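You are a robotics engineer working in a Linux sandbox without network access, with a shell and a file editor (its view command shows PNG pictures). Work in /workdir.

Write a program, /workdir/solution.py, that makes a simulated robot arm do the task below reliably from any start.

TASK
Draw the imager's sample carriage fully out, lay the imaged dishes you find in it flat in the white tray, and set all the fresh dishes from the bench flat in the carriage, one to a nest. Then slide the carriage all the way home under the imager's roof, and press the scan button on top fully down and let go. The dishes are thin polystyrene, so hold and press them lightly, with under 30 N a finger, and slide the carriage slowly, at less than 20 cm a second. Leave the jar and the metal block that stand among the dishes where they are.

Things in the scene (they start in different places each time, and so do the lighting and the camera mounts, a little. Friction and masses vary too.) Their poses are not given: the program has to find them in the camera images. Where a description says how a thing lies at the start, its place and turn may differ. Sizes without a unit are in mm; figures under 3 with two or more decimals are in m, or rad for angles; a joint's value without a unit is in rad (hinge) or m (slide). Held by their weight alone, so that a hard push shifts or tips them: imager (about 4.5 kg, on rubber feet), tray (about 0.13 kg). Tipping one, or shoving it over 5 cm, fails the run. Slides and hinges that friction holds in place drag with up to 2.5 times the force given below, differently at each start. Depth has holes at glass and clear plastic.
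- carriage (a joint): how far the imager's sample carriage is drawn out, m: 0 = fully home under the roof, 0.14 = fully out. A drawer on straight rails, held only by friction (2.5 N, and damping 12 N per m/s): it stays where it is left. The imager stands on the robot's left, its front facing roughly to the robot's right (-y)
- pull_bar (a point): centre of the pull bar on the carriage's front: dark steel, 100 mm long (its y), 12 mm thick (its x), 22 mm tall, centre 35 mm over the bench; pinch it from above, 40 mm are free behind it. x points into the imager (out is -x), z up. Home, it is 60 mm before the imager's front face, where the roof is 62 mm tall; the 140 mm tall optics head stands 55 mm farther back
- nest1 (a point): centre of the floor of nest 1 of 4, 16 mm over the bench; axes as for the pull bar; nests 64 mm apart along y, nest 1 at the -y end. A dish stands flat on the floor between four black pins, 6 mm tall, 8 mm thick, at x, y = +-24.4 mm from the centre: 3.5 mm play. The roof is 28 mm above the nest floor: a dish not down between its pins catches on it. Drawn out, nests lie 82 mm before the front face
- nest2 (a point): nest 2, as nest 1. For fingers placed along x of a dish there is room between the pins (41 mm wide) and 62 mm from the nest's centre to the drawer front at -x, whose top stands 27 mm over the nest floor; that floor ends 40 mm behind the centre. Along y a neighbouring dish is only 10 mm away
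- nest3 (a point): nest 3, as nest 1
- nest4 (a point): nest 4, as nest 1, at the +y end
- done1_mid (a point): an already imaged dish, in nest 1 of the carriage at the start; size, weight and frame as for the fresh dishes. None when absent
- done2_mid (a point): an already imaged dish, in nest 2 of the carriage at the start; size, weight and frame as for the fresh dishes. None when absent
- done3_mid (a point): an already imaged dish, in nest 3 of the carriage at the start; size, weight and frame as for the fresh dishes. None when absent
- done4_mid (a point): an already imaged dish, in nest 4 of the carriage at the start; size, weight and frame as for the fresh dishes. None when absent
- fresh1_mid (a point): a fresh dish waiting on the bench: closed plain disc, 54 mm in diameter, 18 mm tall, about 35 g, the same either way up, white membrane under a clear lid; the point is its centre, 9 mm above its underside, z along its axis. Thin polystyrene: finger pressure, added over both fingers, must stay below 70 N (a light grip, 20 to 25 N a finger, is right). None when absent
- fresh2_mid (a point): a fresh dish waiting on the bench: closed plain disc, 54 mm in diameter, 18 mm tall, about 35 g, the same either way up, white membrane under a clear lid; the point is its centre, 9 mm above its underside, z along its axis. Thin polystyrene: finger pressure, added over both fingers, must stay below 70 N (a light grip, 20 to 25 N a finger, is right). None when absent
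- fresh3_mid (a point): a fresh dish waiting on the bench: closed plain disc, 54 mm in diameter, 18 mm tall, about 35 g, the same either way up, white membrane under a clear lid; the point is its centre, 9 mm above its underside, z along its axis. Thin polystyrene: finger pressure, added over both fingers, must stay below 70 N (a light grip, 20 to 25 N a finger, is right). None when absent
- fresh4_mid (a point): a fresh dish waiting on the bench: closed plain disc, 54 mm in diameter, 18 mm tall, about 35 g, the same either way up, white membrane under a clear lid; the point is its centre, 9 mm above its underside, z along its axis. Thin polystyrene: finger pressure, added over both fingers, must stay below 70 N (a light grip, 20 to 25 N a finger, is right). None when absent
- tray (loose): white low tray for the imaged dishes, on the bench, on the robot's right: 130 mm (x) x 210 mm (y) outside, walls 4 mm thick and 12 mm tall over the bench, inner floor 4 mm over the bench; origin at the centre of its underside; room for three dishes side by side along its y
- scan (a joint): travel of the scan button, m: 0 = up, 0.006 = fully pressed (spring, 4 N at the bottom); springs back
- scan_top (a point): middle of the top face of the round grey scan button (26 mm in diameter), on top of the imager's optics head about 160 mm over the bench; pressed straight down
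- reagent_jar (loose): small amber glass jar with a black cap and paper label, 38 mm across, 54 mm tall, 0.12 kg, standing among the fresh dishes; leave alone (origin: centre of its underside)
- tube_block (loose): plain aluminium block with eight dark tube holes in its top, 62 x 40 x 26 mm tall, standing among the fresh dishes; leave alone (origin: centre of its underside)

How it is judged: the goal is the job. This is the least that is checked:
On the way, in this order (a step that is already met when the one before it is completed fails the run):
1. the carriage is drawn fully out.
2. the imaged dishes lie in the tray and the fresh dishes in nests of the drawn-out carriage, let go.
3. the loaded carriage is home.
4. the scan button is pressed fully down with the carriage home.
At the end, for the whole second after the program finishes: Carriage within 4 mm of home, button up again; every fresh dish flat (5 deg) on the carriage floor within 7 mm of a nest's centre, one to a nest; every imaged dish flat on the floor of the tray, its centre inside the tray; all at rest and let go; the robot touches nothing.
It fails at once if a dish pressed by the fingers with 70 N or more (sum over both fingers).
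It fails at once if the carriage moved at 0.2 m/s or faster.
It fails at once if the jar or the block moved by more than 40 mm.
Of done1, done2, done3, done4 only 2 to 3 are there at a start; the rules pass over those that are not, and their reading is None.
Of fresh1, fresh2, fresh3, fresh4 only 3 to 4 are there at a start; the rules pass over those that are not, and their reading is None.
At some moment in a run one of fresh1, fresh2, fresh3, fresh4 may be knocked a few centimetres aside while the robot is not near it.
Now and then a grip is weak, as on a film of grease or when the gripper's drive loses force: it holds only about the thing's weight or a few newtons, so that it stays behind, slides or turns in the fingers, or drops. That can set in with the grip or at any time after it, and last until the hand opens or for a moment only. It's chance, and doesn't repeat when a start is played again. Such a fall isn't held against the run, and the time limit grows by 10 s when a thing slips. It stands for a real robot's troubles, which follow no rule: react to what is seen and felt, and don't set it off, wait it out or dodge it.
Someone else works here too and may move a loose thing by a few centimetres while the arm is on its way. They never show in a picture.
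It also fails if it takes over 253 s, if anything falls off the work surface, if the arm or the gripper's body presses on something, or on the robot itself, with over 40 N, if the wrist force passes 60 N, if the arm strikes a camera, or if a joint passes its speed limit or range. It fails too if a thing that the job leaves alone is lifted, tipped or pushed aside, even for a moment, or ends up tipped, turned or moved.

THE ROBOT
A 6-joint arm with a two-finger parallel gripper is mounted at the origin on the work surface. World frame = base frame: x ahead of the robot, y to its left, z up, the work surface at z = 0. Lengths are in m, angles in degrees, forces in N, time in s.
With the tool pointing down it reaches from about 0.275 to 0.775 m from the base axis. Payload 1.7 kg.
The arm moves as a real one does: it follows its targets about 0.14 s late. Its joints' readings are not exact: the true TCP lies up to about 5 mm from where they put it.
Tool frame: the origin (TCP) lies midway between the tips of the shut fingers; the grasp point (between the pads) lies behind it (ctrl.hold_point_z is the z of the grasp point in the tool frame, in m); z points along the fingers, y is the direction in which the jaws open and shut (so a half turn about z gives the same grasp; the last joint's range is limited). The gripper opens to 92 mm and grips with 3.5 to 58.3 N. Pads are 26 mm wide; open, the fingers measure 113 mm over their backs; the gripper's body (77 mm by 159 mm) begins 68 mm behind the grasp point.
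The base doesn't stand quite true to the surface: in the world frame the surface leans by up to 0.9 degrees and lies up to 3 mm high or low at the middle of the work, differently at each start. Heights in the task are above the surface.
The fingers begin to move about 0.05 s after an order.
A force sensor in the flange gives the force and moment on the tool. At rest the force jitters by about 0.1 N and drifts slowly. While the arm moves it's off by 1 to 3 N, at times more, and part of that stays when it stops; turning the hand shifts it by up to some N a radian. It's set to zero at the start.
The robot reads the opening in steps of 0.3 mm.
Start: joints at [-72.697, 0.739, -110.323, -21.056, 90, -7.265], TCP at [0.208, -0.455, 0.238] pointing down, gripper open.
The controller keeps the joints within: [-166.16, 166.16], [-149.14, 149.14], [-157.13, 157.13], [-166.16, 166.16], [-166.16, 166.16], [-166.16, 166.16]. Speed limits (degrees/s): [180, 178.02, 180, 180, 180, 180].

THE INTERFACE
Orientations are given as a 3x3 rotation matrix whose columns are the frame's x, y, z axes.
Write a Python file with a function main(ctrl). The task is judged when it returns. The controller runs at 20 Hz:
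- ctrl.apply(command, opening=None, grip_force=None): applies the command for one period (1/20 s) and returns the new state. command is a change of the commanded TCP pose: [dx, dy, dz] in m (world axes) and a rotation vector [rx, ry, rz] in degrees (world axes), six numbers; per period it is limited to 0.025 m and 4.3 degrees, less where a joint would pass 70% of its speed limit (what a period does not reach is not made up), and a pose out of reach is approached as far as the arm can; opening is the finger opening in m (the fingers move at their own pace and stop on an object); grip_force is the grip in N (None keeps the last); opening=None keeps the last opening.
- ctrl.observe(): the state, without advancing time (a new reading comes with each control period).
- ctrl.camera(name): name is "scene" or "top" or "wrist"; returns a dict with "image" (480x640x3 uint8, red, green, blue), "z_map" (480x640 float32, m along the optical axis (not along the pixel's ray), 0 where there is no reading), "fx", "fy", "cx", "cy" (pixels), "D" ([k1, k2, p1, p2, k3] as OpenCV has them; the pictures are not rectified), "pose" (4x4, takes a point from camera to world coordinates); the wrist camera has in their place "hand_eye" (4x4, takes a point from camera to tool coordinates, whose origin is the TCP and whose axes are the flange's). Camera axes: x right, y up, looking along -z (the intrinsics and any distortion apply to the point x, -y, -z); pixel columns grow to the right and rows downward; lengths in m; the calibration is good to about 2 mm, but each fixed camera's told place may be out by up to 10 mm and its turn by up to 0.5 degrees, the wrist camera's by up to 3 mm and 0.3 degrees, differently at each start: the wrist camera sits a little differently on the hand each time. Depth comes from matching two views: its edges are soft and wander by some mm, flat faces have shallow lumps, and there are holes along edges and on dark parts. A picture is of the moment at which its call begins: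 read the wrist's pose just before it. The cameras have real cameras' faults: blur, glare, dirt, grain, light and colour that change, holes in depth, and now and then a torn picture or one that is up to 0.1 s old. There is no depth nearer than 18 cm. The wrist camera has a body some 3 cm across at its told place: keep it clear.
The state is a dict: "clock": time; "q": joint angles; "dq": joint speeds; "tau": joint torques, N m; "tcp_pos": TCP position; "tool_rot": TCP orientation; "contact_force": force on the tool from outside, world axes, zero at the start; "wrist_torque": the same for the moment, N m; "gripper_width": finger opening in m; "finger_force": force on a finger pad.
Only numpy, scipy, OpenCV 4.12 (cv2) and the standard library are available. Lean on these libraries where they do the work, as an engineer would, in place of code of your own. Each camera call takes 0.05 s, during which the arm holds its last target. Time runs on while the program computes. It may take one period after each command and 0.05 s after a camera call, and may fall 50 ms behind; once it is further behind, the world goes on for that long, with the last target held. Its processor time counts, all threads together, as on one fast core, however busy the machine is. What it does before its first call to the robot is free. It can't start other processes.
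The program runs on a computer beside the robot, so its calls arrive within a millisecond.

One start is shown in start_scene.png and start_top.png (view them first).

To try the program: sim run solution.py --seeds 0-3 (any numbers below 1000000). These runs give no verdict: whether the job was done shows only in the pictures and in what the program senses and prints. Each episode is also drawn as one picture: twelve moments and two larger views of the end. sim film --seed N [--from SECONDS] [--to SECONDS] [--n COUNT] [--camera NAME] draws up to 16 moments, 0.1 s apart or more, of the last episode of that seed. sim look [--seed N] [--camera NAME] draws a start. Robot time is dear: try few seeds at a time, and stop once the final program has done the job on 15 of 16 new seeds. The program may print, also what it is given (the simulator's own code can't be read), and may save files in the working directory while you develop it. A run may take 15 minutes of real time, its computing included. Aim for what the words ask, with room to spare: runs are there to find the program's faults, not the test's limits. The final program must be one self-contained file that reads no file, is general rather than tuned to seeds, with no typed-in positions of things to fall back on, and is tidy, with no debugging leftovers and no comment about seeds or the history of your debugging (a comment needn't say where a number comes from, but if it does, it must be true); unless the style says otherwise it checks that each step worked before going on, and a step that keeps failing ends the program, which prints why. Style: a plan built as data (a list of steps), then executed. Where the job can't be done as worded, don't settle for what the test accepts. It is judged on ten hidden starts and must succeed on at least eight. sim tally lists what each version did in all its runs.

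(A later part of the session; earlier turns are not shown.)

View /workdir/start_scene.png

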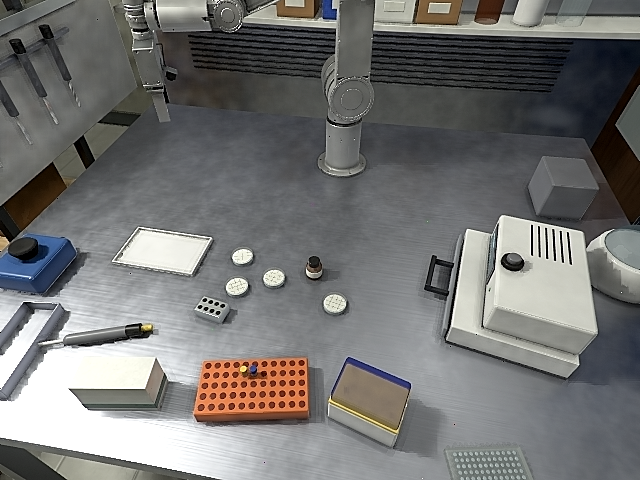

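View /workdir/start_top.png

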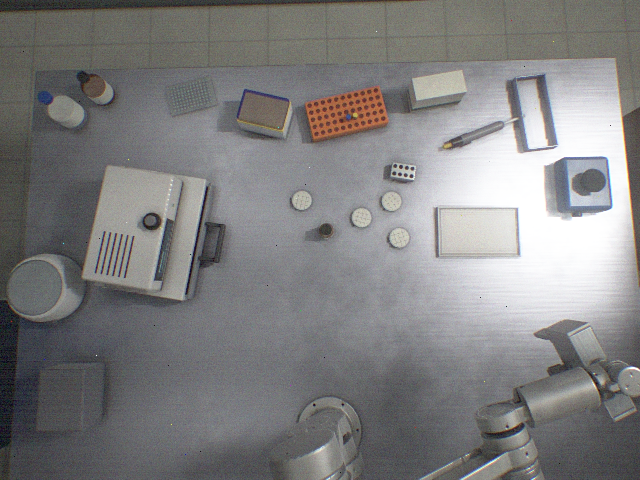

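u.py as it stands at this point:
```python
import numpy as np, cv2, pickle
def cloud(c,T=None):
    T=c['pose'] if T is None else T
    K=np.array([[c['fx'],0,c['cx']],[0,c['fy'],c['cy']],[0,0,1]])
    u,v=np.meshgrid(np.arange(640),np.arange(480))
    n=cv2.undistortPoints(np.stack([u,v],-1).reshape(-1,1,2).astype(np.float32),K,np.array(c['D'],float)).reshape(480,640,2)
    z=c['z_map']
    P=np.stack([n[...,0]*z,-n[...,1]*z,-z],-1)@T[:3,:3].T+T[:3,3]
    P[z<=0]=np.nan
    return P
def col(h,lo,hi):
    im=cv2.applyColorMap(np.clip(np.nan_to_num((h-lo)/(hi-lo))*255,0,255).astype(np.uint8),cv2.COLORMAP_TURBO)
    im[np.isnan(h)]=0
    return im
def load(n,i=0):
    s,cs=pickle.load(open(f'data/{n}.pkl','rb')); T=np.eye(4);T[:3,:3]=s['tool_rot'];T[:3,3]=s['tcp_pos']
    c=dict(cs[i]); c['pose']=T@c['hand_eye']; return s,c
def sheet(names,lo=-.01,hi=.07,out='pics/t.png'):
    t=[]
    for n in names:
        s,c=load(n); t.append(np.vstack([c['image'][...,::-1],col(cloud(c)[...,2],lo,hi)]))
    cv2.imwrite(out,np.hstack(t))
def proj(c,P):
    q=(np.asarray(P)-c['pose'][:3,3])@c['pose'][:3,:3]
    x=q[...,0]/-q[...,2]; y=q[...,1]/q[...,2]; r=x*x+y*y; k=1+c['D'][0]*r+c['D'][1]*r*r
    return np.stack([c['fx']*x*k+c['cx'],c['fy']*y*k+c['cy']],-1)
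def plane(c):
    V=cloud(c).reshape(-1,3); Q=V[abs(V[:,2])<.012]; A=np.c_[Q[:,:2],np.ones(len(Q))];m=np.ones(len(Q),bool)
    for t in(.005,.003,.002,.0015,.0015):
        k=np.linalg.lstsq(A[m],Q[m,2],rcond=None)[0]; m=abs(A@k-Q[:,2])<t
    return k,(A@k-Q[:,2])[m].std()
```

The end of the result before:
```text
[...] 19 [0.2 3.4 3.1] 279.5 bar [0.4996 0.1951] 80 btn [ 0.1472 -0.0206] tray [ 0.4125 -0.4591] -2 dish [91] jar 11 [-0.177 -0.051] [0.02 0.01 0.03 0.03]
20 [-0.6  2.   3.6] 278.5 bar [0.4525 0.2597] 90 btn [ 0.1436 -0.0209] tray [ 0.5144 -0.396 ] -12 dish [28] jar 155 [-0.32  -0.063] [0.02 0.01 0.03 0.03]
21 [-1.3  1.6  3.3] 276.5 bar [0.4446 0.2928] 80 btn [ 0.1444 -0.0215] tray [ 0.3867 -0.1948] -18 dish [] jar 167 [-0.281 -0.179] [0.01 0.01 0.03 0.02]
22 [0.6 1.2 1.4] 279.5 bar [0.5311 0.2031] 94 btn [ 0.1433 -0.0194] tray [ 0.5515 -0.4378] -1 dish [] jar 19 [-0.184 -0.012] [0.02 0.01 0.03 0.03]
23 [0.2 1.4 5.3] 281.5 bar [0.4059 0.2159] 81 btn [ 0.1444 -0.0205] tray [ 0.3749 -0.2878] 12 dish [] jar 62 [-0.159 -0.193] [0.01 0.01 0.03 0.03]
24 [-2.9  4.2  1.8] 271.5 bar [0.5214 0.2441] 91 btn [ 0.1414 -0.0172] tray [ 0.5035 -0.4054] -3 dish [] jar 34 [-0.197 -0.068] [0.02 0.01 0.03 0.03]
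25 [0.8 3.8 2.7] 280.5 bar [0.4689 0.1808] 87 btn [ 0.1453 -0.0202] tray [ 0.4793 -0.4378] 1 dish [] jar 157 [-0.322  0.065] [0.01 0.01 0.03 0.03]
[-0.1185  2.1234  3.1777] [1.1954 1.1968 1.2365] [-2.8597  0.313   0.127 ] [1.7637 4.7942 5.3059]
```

```bash
cd /workdir; cat > t2.py <<'E'
import pickle,time,numpy as np,solution as S,cv2
from u import load
np.set_printoptions(precision=4,suppress=True,linewidth=200)
d=pickle.load(open(f'snaps/0.pkl','rb'));Lt=S.Lens(d['top'][0]); Lw=S.Lens(d['wrist'][0])
v=S.View(Lt,d['top'],d['top'][0]['pose'],S.Bench())
dep=v.hole_depth(); print(.027*Lt.focal/v.bench.height(v.eye))
r,c=np.unravel_index(np.argmax(dep[150:280,270:360]),(130,90)); r+=150;c+=270;print(dep[r,c])
g=v.on_level(r,c,.018); e=S.hole_edge(v,g); print(g,len(e)); s=S.Sighting(v,e,g,v.bench.up); print((s.gaps(g,s.axis)*1e3).round(1))
print(S.robust_fit(lambda c:s.gaps(c,s.axis),g,.005)); print(S.sight_dish(v,g))
E
python3 t2.py
```

```text
10.66296996472307
10.440307
[0.6737 0.0691 0.0297] 72
[-0.4 -0.5 -0.4 -1.8 -2.1 -1.2 -0.8 -1.7 -2.2 -1.9 -2.3 -1.9 -1.1 -1.7 -2.6 -2.5 -1.2 -1.5 -1.6 -1.5 -1.1 -2.3 -2.4 -1.4 -0.8 -1.4 -1.8 -1.3 -1.5 -0.9 -0.  -0.4 -1.2 -1.2 -0.  -0.5 -0.8 -0.9 -0.7
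 -0.3 -1.4 -1.6 -1.1 -2.  -2.5 -2.2 -2.6 -2.1 -1.4 -1.9 -2.9 -2.8 -1.5 -1.8 -1.8 -1.7 -1.4 -2.6 -2.7 -1.6 -1.  -1.7 -2.1 -1.6 -1.8 -1.2 -0.3 -0.7 -1.5 -1.1  0.2 -0.2]
[ 0.69    0.0736 -0.0348]
None
```

```bash
cd /workdir; cat > t2.py <<'E'
import pickle,time,numpy as np,solution as S,cv2
np.set_printoptions(precision=2,suppress=True,linewidth=220)
# finger constants
M=[]
for s in range(26):
    d=pickle.load(open(f'snaps/{s}.pkl','rb'))
    if s==0: Lw=S.Lens(d['wrist'][0])
    he,row=S.calibrate_wrist(Lw,d['wrist'],.092); h0=d['wrist'][0]['hand_eye']
    tips=np.array([[S.TIP_FRONT_X,-.046-S.TIP_INNER_Y,0],[S.TIP_FRONT_X,.046+S.TIP_OUTER_Y,0]])
    r=tips-he[:3,3]; M.append(h0[:3,3]+r*(-h0[2,3]/r[:,2:]))
print(np.mean(M,0)*1e3,np.std(M,0)*1e3)
def wv(n):
    s,cs=pickle.load(open(f'data/p1_{n}.pkl','rb')); T=np.eye(4);T[:3,:3]=s['tool_rot'];T[:3,3]=s['tcp_pos']
    return S.View(Lw,cs,T@cs[0]['hand_eye'],S.Bench(),282.5)
for n in 'dish12 dish22 car22 car13 car08 tray open54 bar22'.split():
    v=wv(n)
    for s in S.find_dishes(v):
        fl=0 if s.base<.008 else .016
        c=s.centre_on(fl); g=s.gaps(c,s.axis)*1e3; px=S.norm(c-v.eye)/432
        print(n,c*1e3,'base',round(s.base*1e3,1),'px',round(np.median(g)/1e3/px,2),len(g),g[::4])
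E
python3 t2.py
```

```text
[[ 10.97 -48.67  -0.  ]
 [ 10.97  54.35  -0.  ]] [[1.32 1.2  0.  ]
 [1.32 1.43 0.  ]]
dish12 [513.5  -65.78   9.35] base -5.3 px -0.64 72 [-0.04 -0.73 -0.84 -0.82 -0.31 -0.22 -0.17 -0.18 -0.52 -0.58 -1.27 -1.68 -1.84 -1.66 -1.17 -0.48 -0.4  -0.4 ]
dish22 [513.09 -65.14   8.9 ] base -6.5 px -0.6 72 [-1.07 -0.95 -0.66 -1.09 -0.63 -0.54 -0.16 -0.72  0.27 -0.78 -0.37 -1.19 -0.5  -1.23 -0.61 -0.04 -0.34 -0.19]
dish22 [599.97 210.89  28.91] base 20.7 px -0.0 51 [-0.54 -0.52 -0.01 -0.1   1.1   0.63 -0.56 -0.59  0.36 -0.03 -0.1  -0.04  0.36]
dish22 [474.88 236.19  30.39] base 18.0 px 0.04 50 [ 0.24  0.17  0.57  0.36  0.36 -1.1  -2.97 -0.17  0.08 -0.27 -0.33  0.02 -0.35]
car22 [597.49 204.61  26.59] base 13.2 px -0.27 72 [ 0.16 -0.5  -0.36 -0.39 -0.06 -0.04 -0.31 -0.16 -0.15 -0.03 -0.02  0.02 -0.16 -0.04 -0.23  0.08 -0.06  0.09]
car22 [473.14 229.19  27.88] base 14.0 px -0.04 51 [-0.03 -1.36 -0.25  0.46  0.33 -0.15  0.47 -0.09 -0.41  0.17 -0.05  0.12  0.16]
car13 [597.72 204.02  26.83] base 13.9 px -0.39 71 [-0.2   0.09 -0.33 -0.01 -0.24  0.15 -0.79 -0.33 -0.16 -0.5  -0.29 -0.01 -0.03 -0.39 -0.32 -0.1  -0.24  0.1 ]
car08 [598.51 202.75  26.77] base 13.3 px -0.09 51 [-0.43  0.03  0.19  0.13  0.15 -0.25 -0.22 -0.23  0.03 -0.    0.13 -1.11 -0.34]
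```

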